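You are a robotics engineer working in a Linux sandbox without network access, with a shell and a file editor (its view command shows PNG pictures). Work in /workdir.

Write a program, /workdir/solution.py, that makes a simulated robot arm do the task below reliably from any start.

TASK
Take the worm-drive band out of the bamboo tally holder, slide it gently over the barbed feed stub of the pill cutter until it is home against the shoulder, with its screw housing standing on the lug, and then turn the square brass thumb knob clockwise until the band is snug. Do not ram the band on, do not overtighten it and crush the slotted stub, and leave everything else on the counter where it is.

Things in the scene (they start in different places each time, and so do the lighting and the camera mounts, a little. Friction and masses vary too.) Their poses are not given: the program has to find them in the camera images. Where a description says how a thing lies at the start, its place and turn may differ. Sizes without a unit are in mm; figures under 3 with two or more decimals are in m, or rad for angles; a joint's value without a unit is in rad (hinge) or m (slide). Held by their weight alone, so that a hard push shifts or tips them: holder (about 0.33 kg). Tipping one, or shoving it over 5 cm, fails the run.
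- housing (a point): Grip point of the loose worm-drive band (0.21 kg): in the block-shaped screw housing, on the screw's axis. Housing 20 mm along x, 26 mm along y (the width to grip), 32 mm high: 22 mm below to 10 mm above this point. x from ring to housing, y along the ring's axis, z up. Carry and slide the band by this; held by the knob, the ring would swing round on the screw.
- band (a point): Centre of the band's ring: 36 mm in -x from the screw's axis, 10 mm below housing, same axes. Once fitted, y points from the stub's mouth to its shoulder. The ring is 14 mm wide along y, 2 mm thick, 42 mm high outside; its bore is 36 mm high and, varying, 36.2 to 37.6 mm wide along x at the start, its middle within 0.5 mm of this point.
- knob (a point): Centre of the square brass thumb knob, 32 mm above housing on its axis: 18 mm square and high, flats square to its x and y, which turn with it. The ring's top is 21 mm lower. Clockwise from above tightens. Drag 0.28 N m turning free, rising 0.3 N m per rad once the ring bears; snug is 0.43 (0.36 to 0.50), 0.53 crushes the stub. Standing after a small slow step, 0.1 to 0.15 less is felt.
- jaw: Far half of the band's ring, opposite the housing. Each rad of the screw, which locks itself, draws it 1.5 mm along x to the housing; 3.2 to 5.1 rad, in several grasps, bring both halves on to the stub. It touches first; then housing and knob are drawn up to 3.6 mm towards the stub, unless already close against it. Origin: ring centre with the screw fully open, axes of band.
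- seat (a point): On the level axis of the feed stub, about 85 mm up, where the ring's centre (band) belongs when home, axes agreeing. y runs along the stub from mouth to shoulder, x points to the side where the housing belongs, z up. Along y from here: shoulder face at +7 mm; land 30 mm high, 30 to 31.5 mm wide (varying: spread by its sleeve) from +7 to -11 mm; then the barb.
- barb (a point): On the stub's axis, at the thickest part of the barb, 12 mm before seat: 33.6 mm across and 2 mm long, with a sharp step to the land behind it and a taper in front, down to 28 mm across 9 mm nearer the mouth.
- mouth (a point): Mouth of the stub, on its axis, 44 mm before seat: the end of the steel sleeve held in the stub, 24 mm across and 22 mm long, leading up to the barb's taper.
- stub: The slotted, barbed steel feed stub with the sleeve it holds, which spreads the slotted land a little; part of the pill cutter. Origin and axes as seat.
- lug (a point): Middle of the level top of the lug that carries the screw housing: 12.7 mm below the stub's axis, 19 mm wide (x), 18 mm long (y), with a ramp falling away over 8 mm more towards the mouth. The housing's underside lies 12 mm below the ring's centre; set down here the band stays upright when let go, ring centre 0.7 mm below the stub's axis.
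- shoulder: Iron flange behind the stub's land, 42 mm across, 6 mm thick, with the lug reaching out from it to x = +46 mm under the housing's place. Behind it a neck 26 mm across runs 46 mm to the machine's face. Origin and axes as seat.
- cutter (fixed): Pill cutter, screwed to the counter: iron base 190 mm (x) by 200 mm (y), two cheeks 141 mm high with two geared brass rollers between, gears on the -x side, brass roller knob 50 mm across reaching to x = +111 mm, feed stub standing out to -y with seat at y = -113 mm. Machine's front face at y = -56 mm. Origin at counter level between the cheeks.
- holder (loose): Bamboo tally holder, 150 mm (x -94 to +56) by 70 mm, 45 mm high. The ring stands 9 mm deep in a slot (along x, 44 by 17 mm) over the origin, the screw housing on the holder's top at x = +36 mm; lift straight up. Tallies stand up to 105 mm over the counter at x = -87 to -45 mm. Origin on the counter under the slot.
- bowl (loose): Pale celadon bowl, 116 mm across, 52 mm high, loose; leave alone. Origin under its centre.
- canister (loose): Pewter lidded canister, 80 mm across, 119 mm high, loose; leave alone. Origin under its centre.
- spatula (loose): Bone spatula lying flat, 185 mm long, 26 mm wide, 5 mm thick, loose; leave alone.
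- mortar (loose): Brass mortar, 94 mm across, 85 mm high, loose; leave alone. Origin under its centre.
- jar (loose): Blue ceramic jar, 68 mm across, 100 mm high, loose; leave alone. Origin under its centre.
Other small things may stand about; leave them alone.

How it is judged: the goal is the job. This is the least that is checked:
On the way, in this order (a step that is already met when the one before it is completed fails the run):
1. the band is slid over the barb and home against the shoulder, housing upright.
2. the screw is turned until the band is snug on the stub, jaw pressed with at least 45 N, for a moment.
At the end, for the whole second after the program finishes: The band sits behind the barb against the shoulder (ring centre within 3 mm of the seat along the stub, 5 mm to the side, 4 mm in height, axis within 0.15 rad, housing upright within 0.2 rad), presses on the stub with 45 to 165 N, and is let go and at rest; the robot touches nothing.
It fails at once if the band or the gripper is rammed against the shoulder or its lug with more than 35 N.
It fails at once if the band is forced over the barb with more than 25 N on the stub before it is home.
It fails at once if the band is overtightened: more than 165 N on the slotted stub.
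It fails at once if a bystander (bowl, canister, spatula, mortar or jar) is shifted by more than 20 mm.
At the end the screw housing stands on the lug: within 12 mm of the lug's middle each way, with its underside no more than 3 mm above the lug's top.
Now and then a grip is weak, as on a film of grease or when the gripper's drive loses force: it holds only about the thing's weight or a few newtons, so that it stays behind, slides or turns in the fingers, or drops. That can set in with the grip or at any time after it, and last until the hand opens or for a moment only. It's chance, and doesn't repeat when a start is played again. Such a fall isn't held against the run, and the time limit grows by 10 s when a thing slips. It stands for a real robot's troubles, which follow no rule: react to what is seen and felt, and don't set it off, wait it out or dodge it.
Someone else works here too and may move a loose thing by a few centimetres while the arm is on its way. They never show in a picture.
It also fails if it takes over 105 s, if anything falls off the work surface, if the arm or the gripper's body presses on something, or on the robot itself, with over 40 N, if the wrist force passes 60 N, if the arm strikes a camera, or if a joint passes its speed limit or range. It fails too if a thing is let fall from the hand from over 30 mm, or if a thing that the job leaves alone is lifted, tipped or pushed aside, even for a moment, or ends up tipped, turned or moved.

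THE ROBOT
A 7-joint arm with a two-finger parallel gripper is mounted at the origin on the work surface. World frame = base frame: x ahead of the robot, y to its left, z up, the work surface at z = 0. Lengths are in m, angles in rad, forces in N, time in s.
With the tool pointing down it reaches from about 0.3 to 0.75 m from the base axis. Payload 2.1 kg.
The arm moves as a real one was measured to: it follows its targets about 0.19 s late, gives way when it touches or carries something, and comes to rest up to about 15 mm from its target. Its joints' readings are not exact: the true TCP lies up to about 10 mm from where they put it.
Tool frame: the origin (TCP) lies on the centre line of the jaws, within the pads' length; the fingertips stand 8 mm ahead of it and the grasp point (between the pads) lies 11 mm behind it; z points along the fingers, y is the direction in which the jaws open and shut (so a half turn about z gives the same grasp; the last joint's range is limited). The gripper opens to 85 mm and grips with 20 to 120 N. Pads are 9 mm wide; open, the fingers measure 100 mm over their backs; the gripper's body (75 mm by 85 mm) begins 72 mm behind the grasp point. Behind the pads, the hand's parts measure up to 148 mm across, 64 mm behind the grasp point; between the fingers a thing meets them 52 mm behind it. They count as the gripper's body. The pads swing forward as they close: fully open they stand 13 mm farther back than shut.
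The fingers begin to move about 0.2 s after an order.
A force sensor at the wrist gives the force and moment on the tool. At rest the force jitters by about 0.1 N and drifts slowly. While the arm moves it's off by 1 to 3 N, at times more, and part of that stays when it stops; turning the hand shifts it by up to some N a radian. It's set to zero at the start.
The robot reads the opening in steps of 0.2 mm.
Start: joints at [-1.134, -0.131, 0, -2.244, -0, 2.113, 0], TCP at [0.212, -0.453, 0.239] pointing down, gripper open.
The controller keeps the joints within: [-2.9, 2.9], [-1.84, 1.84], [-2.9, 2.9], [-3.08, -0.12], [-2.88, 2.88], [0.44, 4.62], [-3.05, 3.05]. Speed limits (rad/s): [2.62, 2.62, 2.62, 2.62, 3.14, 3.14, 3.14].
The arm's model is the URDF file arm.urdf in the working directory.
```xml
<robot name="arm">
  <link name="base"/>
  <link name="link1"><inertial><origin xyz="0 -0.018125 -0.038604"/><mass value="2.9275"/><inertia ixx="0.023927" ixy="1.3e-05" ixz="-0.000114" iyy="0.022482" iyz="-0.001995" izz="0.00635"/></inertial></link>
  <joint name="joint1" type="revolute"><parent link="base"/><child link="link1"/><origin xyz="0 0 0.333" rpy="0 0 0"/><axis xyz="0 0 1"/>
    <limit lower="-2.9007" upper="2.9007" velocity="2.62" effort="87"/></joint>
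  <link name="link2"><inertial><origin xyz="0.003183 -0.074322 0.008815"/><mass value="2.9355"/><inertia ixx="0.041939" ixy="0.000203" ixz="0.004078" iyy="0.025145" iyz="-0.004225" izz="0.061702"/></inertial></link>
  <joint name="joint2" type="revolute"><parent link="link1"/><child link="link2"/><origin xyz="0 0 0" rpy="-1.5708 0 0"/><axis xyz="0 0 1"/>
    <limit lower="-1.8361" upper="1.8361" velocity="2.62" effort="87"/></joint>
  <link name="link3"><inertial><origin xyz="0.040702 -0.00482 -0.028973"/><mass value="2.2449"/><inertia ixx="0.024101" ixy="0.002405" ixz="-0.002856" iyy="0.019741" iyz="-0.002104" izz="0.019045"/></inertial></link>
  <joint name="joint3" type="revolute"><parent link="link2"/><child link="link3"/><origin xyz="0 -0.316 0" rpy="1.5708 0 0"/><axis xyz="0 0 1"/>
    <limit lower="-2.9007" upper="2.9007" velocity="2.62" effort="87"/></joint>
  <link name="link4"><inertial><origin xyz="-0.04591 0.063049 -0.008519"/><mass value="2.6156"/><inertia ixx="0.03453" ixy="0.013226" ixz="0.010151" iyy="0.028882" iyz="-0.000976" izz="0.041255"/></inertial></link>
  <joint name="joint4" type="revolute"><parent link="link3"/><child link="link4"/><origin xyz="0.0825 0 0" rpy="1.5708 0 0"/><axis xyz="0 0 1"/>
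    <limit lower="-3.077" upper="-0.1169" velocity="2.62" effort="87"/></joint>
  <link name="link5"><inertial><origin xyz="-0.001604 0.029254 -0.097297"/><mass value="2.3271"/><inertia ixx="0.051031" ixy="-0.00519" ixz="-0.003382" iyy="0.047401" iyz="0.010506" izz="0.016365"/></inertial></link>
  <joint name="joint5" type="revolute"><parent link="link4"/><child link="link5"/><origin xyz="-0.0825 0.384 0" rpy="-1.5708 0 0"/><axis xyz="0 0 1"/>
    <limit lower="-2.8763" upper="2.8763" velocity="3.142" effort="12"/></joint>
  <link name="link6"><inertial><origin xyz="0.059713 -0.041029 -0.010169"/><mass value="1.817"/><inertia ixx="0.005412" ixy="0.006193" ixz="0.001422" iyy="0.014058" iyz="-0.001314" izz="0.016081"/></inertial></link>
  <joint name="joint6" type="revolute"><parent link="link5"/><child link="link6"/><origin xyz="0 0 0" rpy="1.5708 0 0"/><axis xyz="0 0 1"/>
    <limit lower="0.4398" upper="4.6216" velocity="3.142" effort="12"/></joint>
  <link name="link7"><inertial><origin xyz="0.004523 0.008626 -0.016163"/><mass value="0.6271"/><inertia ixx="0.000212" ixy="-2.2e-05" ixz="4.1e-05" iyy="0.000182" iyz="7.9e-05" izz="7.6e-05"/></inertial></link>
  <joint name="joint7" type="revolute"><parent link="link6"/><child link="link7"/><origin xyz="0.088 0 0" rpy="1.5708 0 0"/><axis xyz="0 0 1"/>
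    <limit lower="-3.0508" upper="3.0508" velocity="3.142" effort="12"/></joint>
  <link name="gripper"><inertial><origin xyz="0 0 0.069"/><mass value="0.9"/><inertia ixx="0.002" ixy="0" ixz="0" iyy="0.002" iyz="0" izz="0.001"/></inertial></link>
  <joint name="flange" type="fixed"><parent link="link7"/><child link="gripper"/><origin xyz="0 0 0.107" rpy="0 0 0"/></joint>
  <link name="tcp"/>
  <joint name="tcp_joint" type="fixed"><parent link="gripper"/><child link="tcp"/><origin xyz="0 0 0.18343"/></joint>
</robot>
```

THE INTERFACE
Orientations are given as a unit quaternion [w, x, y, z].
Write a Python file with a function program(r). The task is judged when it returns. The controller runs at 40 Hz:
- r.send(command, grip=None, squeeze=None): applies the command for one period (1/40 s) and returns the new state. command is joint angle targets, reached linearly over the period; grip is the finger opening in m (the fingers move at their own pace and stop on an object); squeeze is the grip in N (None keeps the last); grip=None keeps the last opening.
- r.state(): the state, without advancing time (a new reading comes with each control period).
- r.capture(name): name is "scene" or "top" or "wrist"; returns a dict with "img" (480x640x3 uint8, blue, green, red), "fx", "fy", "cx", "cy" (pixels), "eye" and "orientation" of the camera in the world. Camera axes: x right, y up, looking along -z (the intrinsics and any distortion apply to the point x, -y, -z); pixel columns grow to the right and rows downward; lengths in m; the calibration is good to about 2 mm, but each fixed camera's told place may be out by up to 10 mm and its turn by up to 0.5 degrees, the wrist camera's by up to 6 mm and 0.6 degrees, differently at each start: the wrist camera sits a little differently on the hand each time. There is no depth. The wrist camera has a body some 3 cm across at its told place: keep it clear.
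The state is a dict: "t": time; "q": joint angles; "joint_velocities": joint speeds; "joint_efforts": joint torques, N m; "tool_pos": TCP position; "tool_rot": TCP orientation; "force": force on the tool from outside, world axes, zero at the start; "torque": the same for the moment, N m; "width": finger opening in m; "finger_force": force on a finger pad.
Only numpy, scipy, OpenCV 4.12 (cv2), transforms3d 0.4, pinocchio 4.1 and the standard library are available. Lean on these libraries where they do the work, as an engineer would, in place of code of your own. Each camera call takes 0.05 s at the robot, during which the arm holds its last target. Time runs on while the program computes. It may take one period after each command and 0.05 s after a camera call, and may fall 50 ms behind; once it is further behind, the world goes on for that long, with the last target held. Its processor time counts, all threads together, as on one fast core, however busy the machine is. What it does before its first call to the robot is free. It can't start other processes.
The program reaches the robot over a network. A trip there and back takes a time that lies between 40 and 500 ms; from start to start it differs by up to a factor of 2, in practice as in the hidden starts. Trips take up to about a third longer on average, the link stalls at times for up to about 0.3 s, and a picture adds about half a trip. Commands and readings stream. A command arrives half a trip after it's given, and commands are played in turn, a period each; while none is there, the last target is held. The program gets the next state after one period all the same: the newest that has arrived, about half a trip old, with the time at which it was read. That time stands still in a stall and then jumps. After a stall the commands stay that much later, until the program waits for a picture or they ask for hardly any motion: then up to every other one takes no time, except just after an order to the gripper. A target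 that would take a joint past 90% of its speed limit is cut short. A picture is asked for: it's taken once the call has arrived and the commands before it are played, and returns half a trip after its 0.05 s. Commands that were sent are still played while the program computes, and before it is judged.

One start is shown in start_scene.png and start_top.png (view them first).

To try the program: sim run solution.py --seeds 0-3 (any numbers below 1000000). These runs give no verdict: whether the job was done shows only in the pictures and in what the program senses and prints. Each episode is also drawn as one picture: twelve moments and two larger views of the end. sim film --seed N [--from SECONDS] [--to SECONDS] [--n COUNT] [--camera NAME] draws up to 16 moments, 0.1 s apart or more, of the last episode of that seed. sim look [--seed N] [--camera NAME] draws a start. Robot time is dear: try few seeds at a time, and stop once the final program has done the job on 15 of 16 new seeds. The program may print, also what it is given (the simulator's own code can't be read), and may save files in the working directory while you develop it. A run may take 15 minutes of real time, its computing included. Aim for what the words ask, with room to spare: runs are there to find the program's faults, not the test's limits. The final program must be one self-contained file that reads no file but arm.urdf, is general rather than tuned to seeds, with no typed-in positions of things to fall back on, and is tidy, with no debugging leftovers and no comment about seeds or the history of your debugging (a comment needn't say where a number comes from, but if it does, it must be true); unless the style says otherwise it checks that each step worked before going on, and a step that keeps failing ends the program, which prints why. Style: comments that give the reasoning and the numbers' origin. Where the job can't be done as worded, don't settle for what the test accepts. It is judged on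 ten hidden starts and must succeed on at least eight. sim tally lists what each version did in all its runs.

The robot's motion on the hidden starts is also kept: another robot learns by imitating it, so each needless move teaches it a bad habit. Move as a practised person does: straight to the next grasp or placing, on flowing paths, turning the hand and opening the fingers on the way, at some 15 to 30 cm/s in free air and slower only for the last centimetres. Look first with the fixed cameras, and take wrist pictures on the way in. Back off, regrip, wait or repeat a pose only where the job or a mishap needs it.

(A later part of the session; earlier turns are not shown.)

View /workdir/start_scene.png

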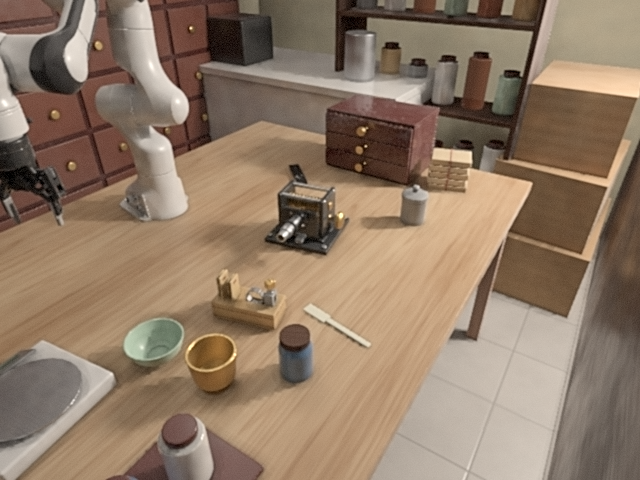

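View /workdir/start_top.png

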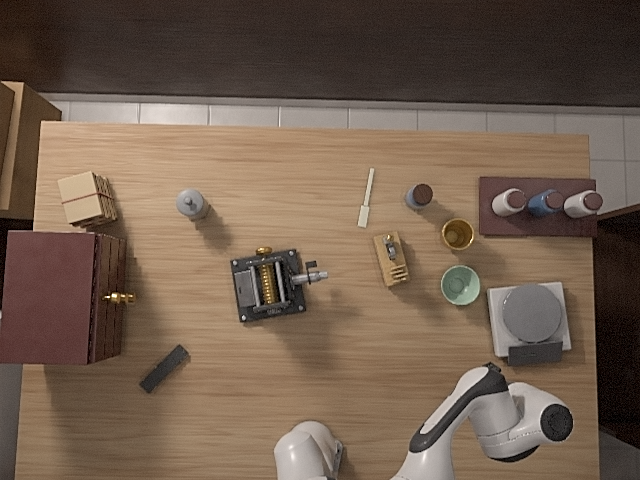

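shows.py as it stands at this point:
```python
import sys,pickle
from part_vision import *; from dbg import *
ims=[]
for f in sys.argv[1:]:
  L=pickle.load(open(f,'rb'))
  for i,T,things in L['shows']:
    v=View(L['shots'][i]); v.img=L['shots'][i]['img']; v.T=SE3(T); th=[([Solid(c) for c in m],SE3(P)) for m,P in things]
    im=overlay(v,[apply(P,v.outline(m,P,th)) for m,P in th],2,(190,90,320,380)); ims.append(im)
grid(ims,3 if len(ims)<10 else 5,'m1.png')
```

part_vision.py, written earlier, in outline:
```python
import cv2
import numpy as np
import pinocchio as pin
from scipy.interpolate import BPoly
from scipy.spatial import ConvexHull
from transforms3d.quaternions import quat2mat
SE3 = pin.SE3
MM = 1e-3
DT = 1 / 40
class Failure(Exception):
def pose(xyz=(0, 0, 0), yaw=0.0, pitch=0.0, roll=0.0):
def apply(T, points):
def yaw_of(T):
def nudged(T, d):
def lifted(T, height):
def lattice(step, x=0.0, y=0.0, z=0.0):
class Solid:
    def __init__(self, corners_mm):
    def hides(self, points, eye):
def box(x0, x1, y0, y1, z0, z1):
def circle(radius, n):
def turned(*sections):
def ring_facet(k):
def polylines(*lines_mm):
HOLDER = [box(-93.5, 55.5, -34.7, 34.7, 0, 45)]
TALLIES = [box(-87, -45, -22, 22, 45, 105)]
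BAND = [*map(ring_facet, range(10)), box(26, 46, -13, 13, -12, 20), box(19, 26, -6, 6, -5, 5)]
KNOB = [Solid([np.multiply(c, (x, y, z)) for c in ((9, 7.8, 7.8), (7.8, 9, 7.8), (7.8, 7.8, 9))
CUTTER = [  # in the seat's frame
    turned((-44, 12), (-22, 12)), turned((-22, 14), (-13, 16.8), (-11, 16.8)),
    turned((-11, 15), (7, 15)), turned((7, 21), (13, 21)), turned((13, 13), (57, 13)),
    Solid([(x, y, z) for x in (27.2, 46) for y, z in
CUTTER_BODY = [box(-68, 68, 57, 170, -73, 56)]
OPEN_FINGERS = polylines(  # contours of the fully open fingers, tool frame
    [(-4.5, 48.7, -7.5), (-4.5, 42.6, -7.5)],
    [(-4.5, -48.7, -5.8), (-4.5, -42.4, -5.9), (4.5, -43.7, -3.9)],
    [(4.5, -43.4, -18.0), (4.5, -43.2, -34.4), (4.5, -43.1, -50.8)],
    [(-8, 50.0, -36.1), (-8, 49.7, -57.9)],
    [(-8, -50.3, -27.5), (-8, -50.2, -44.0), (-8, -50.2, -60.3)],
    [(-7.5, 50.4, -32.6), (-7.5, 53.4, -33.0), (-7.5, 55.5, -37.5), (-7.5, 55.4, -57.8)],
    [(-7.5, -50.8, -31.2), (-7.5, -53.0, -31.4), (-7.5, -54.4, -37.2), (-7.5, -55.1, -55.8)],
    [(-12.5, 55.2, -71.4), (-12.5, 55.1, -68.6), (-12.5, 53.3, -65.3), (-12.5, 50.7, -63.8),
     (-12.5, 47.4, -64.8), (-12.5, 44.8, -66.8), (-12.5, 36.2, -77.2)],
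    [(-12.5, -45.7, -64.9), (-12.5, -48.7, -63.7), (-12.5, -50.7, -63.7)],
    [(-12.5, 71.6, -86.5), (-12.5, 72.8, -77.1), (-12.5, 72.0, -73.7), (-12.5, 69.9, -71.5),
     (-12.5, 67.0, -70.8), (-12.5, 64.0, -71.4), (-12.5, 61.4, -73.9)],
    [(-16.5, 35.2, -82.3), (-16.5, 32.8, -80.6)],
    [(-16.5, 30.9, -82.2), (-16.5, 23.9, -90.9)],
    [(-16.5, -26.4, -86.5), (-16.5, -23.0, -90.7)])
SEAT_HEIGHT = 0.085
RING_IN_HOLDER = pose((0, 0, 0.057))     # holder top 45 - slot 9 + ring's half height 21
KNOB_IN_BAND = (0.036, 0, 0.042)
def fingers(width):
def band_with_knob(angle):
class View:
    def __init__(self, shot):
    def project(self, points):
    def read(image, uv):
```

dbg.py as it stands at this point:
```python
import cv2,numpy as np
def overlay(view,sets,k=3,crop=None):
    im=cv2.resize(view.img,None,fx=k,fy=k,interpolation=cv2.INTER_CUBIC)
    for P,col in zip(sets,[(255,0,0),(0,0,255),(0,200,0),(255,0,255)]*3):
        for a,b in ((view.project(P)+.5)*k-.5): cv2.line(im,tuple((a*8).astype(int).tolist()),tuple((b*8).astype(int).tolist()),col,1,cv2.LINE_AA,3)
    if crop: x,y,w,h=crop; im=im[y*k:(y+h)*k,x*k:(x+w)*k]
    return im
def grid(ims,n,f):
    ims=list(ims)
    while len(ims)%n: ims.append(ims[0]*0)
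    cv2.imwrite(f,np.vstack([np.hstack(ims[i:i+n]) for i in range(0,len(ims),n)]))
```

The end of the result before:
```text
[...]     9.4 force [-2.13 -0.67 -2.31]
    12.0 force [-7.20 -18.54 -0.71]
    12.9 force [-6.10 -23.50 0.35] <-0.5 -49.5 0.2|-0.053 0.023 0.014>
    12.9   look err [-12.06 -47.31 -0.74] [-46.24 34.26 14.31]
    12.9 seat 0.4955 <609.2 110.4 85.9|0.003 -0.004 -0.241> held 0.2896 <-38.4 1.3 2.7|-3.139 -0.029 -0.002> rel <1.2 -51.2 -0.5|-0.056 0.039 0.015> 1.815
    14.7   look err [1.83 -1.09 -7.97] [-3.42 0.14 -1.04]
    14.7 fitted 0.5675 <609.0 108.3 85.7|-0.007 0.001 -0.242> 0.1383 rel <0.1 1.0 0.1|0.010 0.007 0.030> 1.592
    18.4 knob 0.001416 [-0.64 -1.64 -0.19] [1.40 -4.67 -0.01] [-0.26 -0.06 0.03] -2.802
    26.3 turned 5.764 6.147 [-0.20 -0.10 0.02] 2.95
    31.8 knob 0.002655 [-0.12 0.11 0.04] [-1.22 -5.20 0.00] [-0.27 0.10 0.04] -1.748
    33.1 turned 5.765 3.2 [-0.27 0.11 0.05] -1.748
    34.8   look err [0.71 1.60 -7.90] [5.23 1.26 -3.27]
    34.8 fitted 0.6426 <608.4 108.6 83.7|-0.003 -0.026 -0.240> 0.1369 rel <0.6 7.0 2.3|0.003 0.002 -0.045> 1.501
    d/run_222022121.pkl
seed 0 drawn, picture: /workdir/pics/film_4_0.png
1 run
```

```bash
cd /workdir; python3 shows.py d/run_222022121.pkl
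```

View /workdir/m1.png

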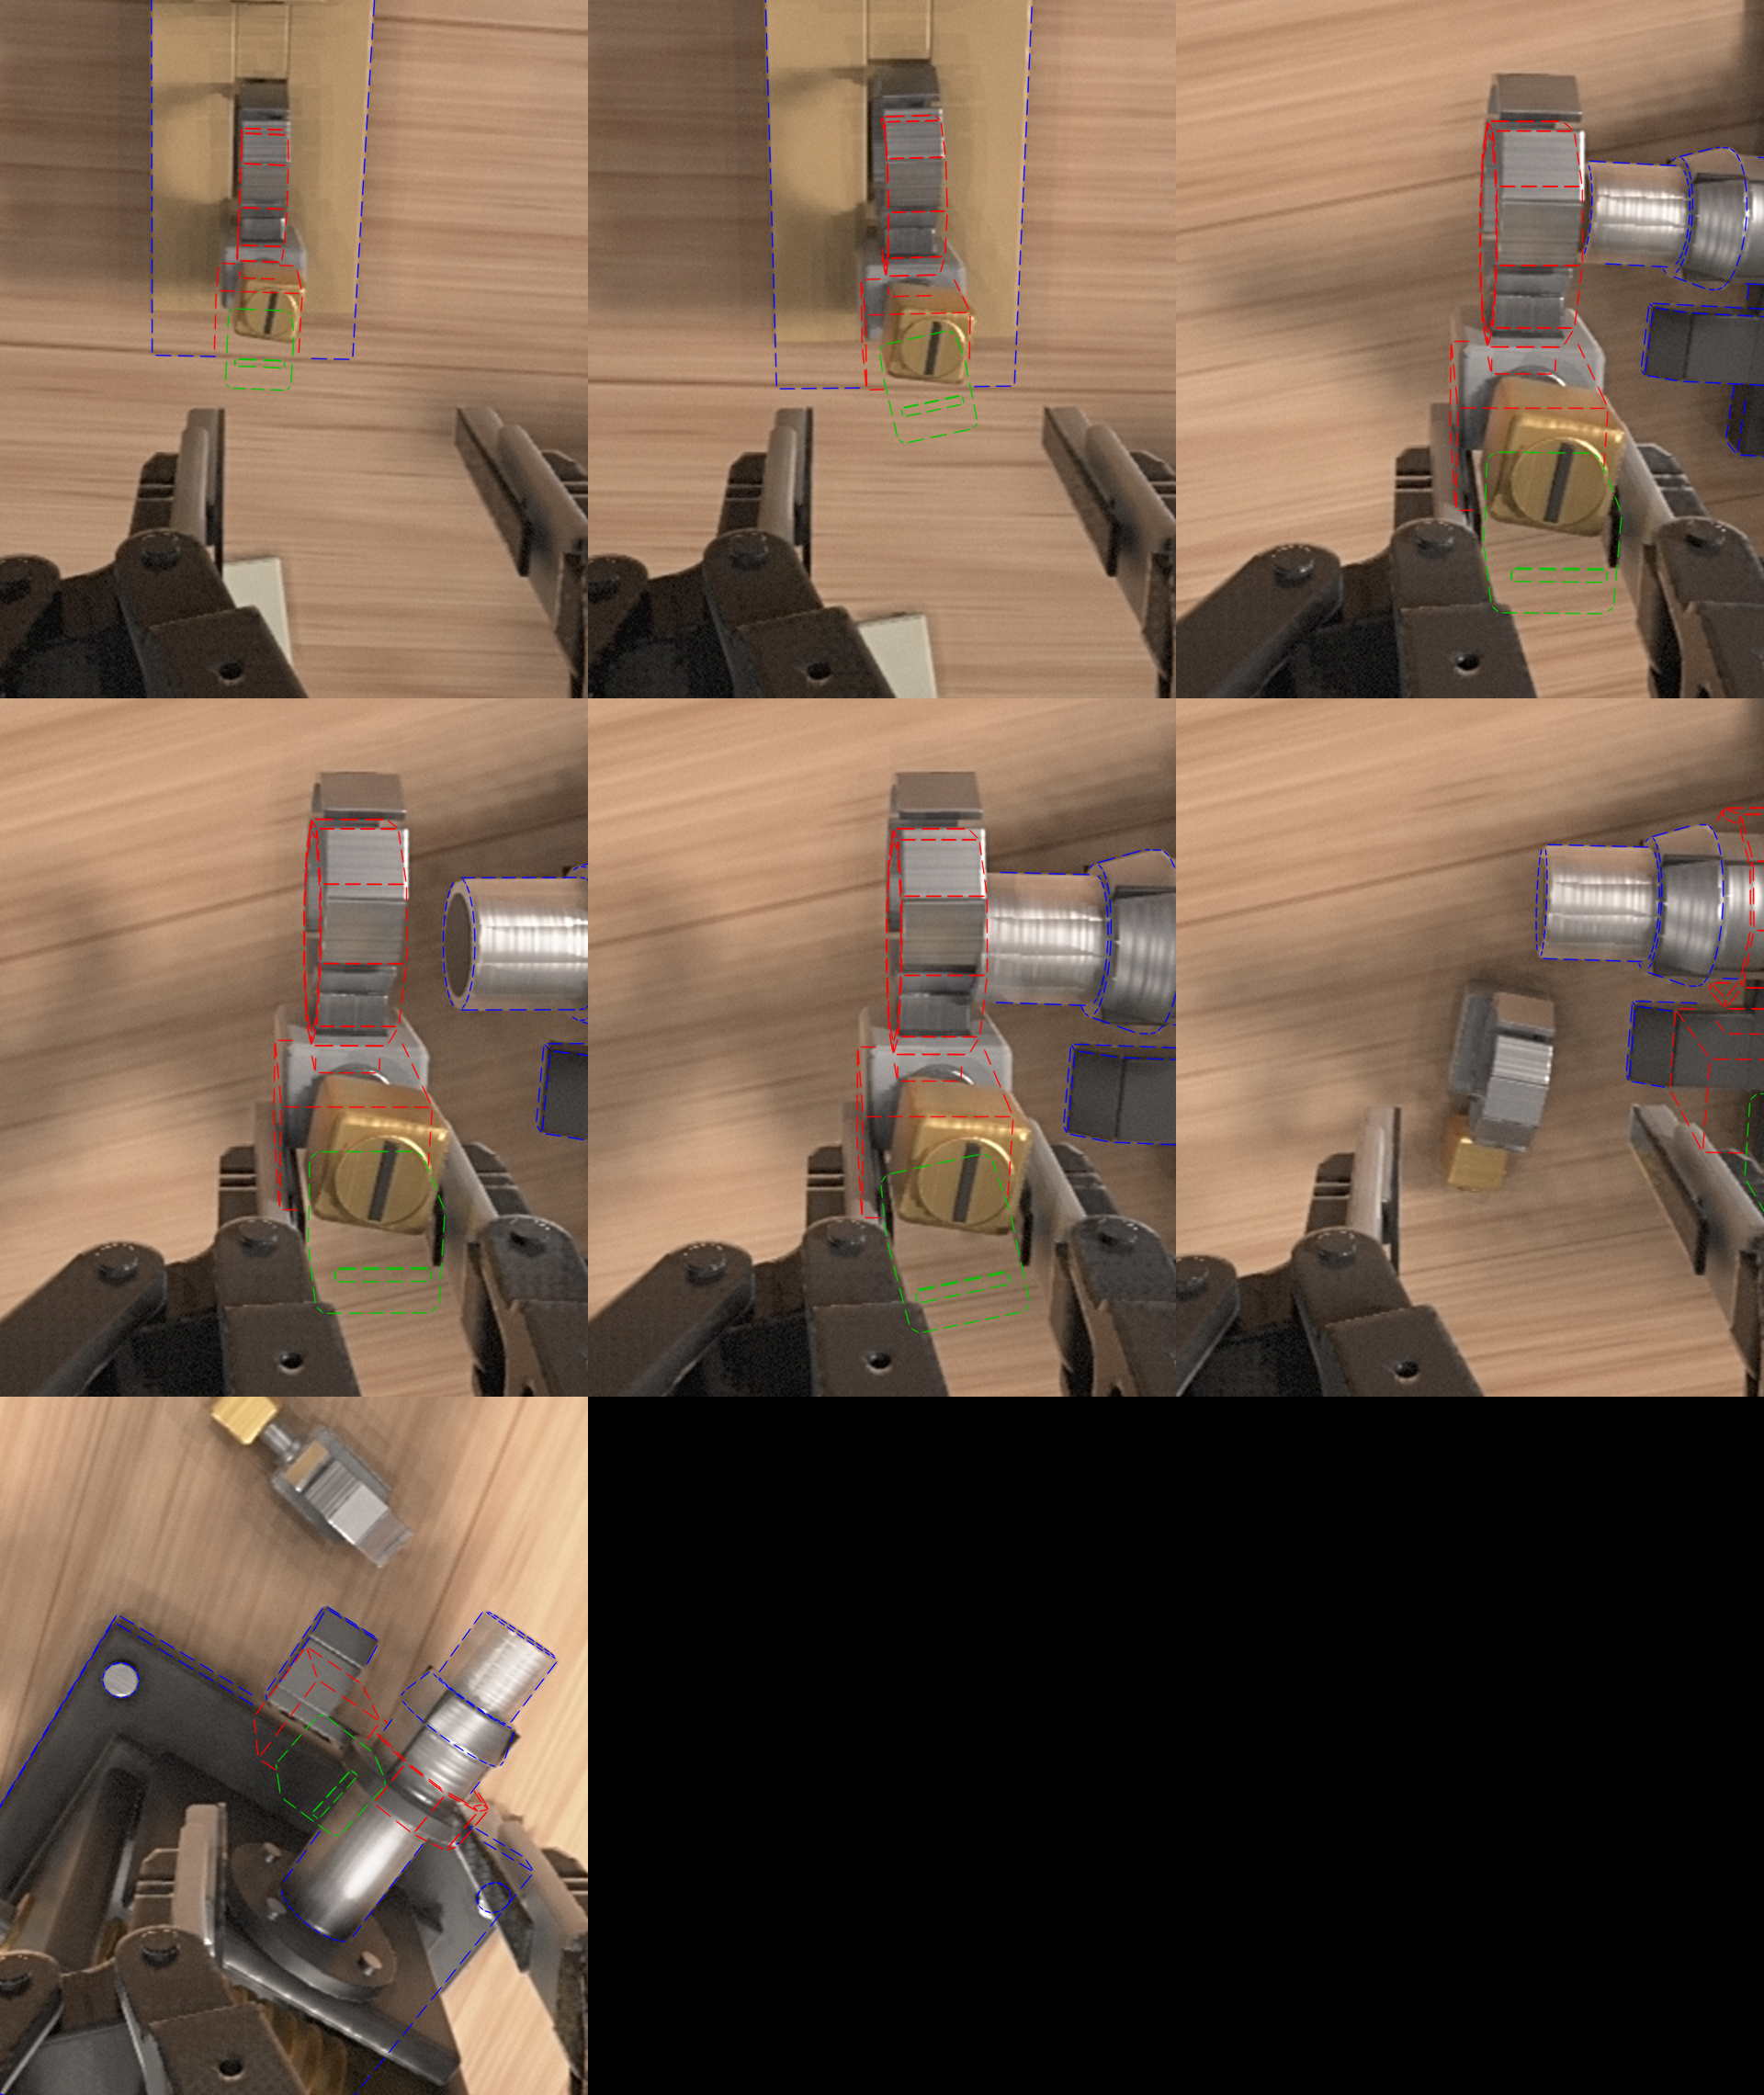

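```bash
cd /workdir; cat > t2.py <<'E'
import sys,pickle
from part_vision import *; from dbg import *
np.set_printoptions(linewidth=200,suppress=True,precision=2)
L=pickle.load(open('d/run_222022121.pkl','rb'))
for i,T,things in L['shows'][:2]:
    v=View(L['shots'][i]); v.T=SE3(T)
    r,s=v.find_patch(HOLDER_PATCHES,.045,(.512,-.117),(.08,.08),.003,np.arange(-.5,.51,.1)); print(r.translation,yaw_of(r),s)
M=pin.buildModelFromUrdf('arm.urdf'); D=M.createData()
T=np.array([l[1]['joint_efforts']-pin.computeGeneralizedGravity(M,D,l[1]['q']) for l in L['steps']]); V=np.array([l[1]['joint_velocities'] for l in L['steps']]);t=np.array([l[1]['t'] for l in L['steps']])
for i in range(0,330,6): print(i,round(t[i],2),T[i],V[i]*10,round(L['steps'][i][1]['width']*1e3,1),round(L['steps'][i][1]['finger_force'],1),L['steps'][i][2])
E
python3 t2.py
```

```text
[ 0.52 -0.13  0.  ] 0.09999999999999985 0.6870046854019165
[ 0.52 -0.13  0.  ] 0.09999999999999985 0.6633919477462769
0 0.77 [-0.   -0.19 -0.02  0.14  0.02  0.02  0.05] [ 0.   -0.01  0.   -0.01  0.   -0.01 -0.01] 85.3 0.0 0.046
6 0.9 [ 0.   -0.2  -0.01  0.13  0.01  0.02  0.06] [-0.   -0.   -0.    0.01 -0.    0.01 -0.01] 85.3 0.0 None
12 1.07 [ 0.68 -1.55  0.11 -0.07  0.01  0.1  -0.12] [ 0.01 -0.   -0.01  0.   -0.   -0.    0.  ] 85.3 0.0 None
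18 1.22 [ 1.24 -2.07  0.48 -0.31  0.03  0.56 -0.41] [ 0.34 -0.16 -0.01 -0.29  0.01  0.1  -0.16] 65.7 0.0 None
24 1.36 [ 1.9  -2.11  1.09 -0.44  0.08  0.53 -0.42] [ 1.25 -0.44 -0.02 -0.73 -0.    0.23 -0.51] 46.4 0.0 None
30 1.52 [ 2.32 -2.12  1.62 -0.55  0.16  0.51 -0.43] [ 2.88 -0.86 -0.02 -1.41  0.    0.49 -0.83] 46.0 0.0 None
36 1.67 [ 2.41 -2.02  1.87 -0.54  0.2   0.52 -0.44] [ 4.64 -1.17  0.03 -1.98  0.    0.77 -1.07] 46.0 0.0 None
42 1.82 [ 2.24 -1.77  1.74 -0.46  0.27  0.52 -0.45] [ 6.28 -1.13  0.15 -2.11  0.    1.03 -1.17] 46.0 0.0 None
48 1.96 [ 1.84 -0.81  1.35 -0.41  0.3   0.53 -0.46] [ 7.54 -0.38  0.19 -1.55  0.01  1.28 -1.24] 46.0 0.0 None
54 2.11 [ 0.76  0.26  0.46  0.3   0.37  0.61 -0.48] [ 7.99  0.73  0.19 -0.23  0.01  1.08 -1.15] 46.0 0.0 None
60 2.27 [ 0.97  0.55  0.71  1.58  0.5   0.57 -0.46] [ 7.9   1.83  0.05  0.75  0.01  1.31 -1.84] 46.0 0.0 None
66 2.42 [ 0.44  0.39  0.31  1.65  0.47  0.58 -0.45] [ 7.24  3.05  0.08  2.25 -0.01  0.98 -2.11] 46.0 0.0 None
72 2.57 [-0.07  0.06 -0.13  1.52  0.21  0.56 -0.44] [ 5.95  3.79  0.04  3.33 -0.    0.52 -2.29] 46.0 0.0 None
78 2.72 [-0.38 -0.38 -0.44  1.41 -0.18  0.11 -0.41] [ 4.4   3.81  0.01  3.67  0.01  0.   -2.24] 46.0 0.0 None
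84 2.88 [-0.54 -0.74 -0.65  1.29 -0.57 -0.67 -0.39] [ 2.79  3.15  0.    3.17  0.01 -0.11 -1.81] 46.0 0.0 None
90 3.02 [-0.47 -0.96 -0.73  1.32 -0.65 -0.67 -0.39] [ 1.43  2.12 -0.01  2.19 -0.   -0.24 -1.21] 46.0 0.0 None
96 3.6 [ 0.3  -0.2  -0.25  1.39 -0.68 -0.65 -0.39] [ 0.   -0.   -0.01  0.02  0.   -0.02 -0.03] 46.0 0.0 None
102 3.74 [-0.04  0.01 -0.31  1.03 -0.68 -0.14 -0.17] [ 0.01  0.    0.01 -0.   -0.   -0.01  0.  ] 46.0 0.0 None
108 3.89 [-1.06  1.28 -0.51 -1.17 -0.72  0.52  0.44] [-0.14  0.44  0.01 -0.1   0.    0.83  0.31] 46.0 0.0 None
114 4.04 [-0.89  2.06 -0.4  -1.27 -0.76  0.48  0.4 ] [-0.43  1.44 -0.   -0.63  0.    2.22  0.59] 46.0 0.0 None
120 4.18 [-0.6   0.76 -0.19 -0.47 -0.8   0.53  0.4 ] [-0.5   2.49  0.   -0.38 -0.    2.75  0.63] 46.0 0.0 None
126 4.81 [-0.37 -0.81  0.09  1.23 -0.78  0.46  0.39] [ 0.01  0.   -0.    0.1  -0.    0.    0.01] 46.0 0.0 None
132 4.97 [-0.27 -0.79  0.1   0.99 -0.78  0.5   0.4 ] [ 0.01  0.01  0.    0.01  0.    0.01 -0.  ] 46.0 0.0 None
138 5.12 [ 0.7   0.09  0.29 -0.3  -0.8   0.56  0.29] [-0.    0.01 -0.    0.   -0.   -0.01 -0.01] 46.0 0.0 None
144 5.26 [ 1.03  1.41  0.32 -1.22 -0.82  0.47 -0.34] [ 0.15  0.4   0.   -0.37 -0.    0.9  -0.01] 46.0 0.0 None
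150 5.41 [ 0.74  1.45  0.12 -1.09 -0.82  0.47 -0.4 ] [ 0.19  1.23  0.01 -0.77  0.    2.   -0.29] 46.0 0.0 None
156 5.56 [ 0.69  0.54  0.05 -0.52 -0.85  0.53 -0.4 ] [ 0.11  1.9  -0.   -0.68 -0.    2.48 -0.41] 46.0 0.0 None
162 5.72 [ 0.75 -0.61  0.1   0.03 -0.87  0.59 -0.4 ] [ 0.01  1.94 -0.   -0.31 -0.02  2.1  -0.41] 46.0 0.0 None
168 5.85 [ 0.77 -1.26  0.12  0.27 -0.86  0.62 -0.4 ] [ 0.    1.41 -0.01 -0.01 -0.02  1.3  -0.28] 46.0 0.0 None
174 6.0 [ 0.77 -1.23  0.13  0.46 -0.88  0.62 -0.4 ] [-0.    0.45  0.   -0.   -0.01  0.45 -0.11] 46.0 0.0 None
180 6.16 [ 0.77 -0.62  0.13  0.2  -0.87  0.54 -0.39] [ 0.    0.01  0.01 -0.    0.01  0.1  -0.02] 46.0 0.0 None
186 6.31 [ 0.77 -0.63  0.13  0.23 -0.87  0.57 -0.4 ] [ 0.01  0.   -0.   -0.01 -0.   -0.01 -0.  ] 36.3 0.0 None
192 6.47 [ 0.71 -0.68  0.09  0.21 -0.84  0.55 -0.39] [ 0.    0.08  0.01  0.02 -0.03  0.07  0.  ] 21.2 99.0 None
198 6.61 [ 0.71 -0.4   0.08  0.06 -0.84  0.49 -0.39] [-0.   -0.   -0.   -0.   -0.01  0.01 -0.  ] 21.2 98.8 None
204 6.76 [ 0.72 -0.41  0.07  0.06 -0.84  0.49 -0.39] [-0.  0. -0. -0.  0. -0.  0.] 21.2 98.8 None
210 6.91 [ 0.72 -3.3   0.11  1.38 -0.75 -0.18  0.1 ] [-0.   -0.   -0.    0.    0.   -0.   -0.01] 21.2 98.5 None
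216 7.06 [ 0.79 -5.55  0.17  3.61 -0.45 -0.32  0.44] [-0.02 -0.58 -0.01  0.3  -0.01 -1.2   0.61] 21.2 98.4 None
222 7.21 [ 1.04 -6.54  0.37  3.7   0.19 -0.3   0.44] [ 0.04 -1.79 -0.01  1.07 -0.01 -3.02  1.51] 21.2 98.4 None
228 7.36 [ 2.83 -5.86  1.84  3.67  0.5  -0.3   0.47] [ 0.66 -3.16 -0.02  1.74 -0.   -4.84  3.03] 21.2 98.4 None
234 7.51 [ 4.4   0.01  3.36  0.9   0.54 -0.56  0.47] [ 3.14 -2.15 -0.04  2.72 -0.01 -4.22  5.78] 21.2 98.4 None
240 7.66 [ 2.49  2.09  2.08  0.49  0.22 -0.67  0.42] [ 4.93  0.79  0.06  2.84  0.   -1.73  7.74] 21.2 98.5 None
246 7.82 [-0.33  0.58 -0.31  1.58 -0.32 -0.54  0.37] [ 4.6   2.91  0.1   3.16  0.01 -0.4   7.29] 21.2 98.4 None
252 7.94 [-1.28 -1.27 -1.12  2.24 -0.69 -0.49  0.35] [ 3.42  3.49 -0.01  3.37 -0.   -0.14  5.68] 21.2 98.4 None
258 8.63 [-0.06 -1.64 -0.44  2.33 -0.82 -0.46  0.39] [ 0.01 -0.    0.    0.09  0.   -0.08  0.03] 20.2 100.4 None
264 8.79 [-0.06 -1.68 -0.45  2.41 -0.81 -0.46  0.39] [ 0.    0.    0.   -0.   -0.   -0.01  0.01] 20.2 100.4 None
270 8.93 [-0.26 -1.28 -0.52  1.09 -0.82  0.34  0.42] [-0.    0.02 -0.01  0.01 -0.04  0.01  0.11] 20.2 100.4 None
276 9.09 [-0.59  0.26 -0.57 -0.53 -0.84  0.65  0.42] [-0.02  0.16 -0.01 -1.09 -0.21  1.89  0.64] 20.2 100.5 None
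282 9.24 [ 0.1   0.2  -0.37 -0.27 -0.84  0.65  0.42] [ 0.    0.81  0.   -1.93 -0.44  3.47  1.27] 20.2 100.5 None
288 9.38 [ 0.85 -1.84  0.2   1.1  -0.82  0.81  0.4 ] [ 0.02  1.23  0.   -1.54 -0.43  3.18  1.22] 20.2 100.4 None
294 9.93 [ 0.79 -2.54  0.17  1.25 -0.83  0.79  0.4 ] [-0.01  0.01  0.    0.01 -0.    0.01  0.01] 20.2 100.4 None
300 10.07 [ 0.8  -2.55  0.17  1.25 -0.82  0.8   0.4 ] [ 0.01  0.    0.   -0.01 -0.    0.   -0.01] 20.2 100.4 None
306 10.22 [ 1.12 -2.54  0.41  2.45 -0.83  0.28  0.4 ] [ 0.03  0.   -0.01  0.01 -0.   -0.01  0.04] 20.2 100.4 None
312 10.37 [ 1.36 -1.94  0.65  2.48 -0.83 -0.41  0.4 ] [ 0.23 -0.    0.01  0.38  0.01 -0.45  0.23] 20.2 100.4 None
318 10.51 [ 1.31 -1.38  0.63  2.28 -0.84 -0.42  0.4 ] [ 0.49 -0.01  0.    0.35 -0.01 -0.37  0.45] 20.2 100.4 None
324 10.65 [ 1.   -1.22  0.42  2.29 -0.84 -0.42  0.38] [ 0.6   0.15 -0.    0.39 -0.02 -0.29  0.54] 20.2 100.4 None
```

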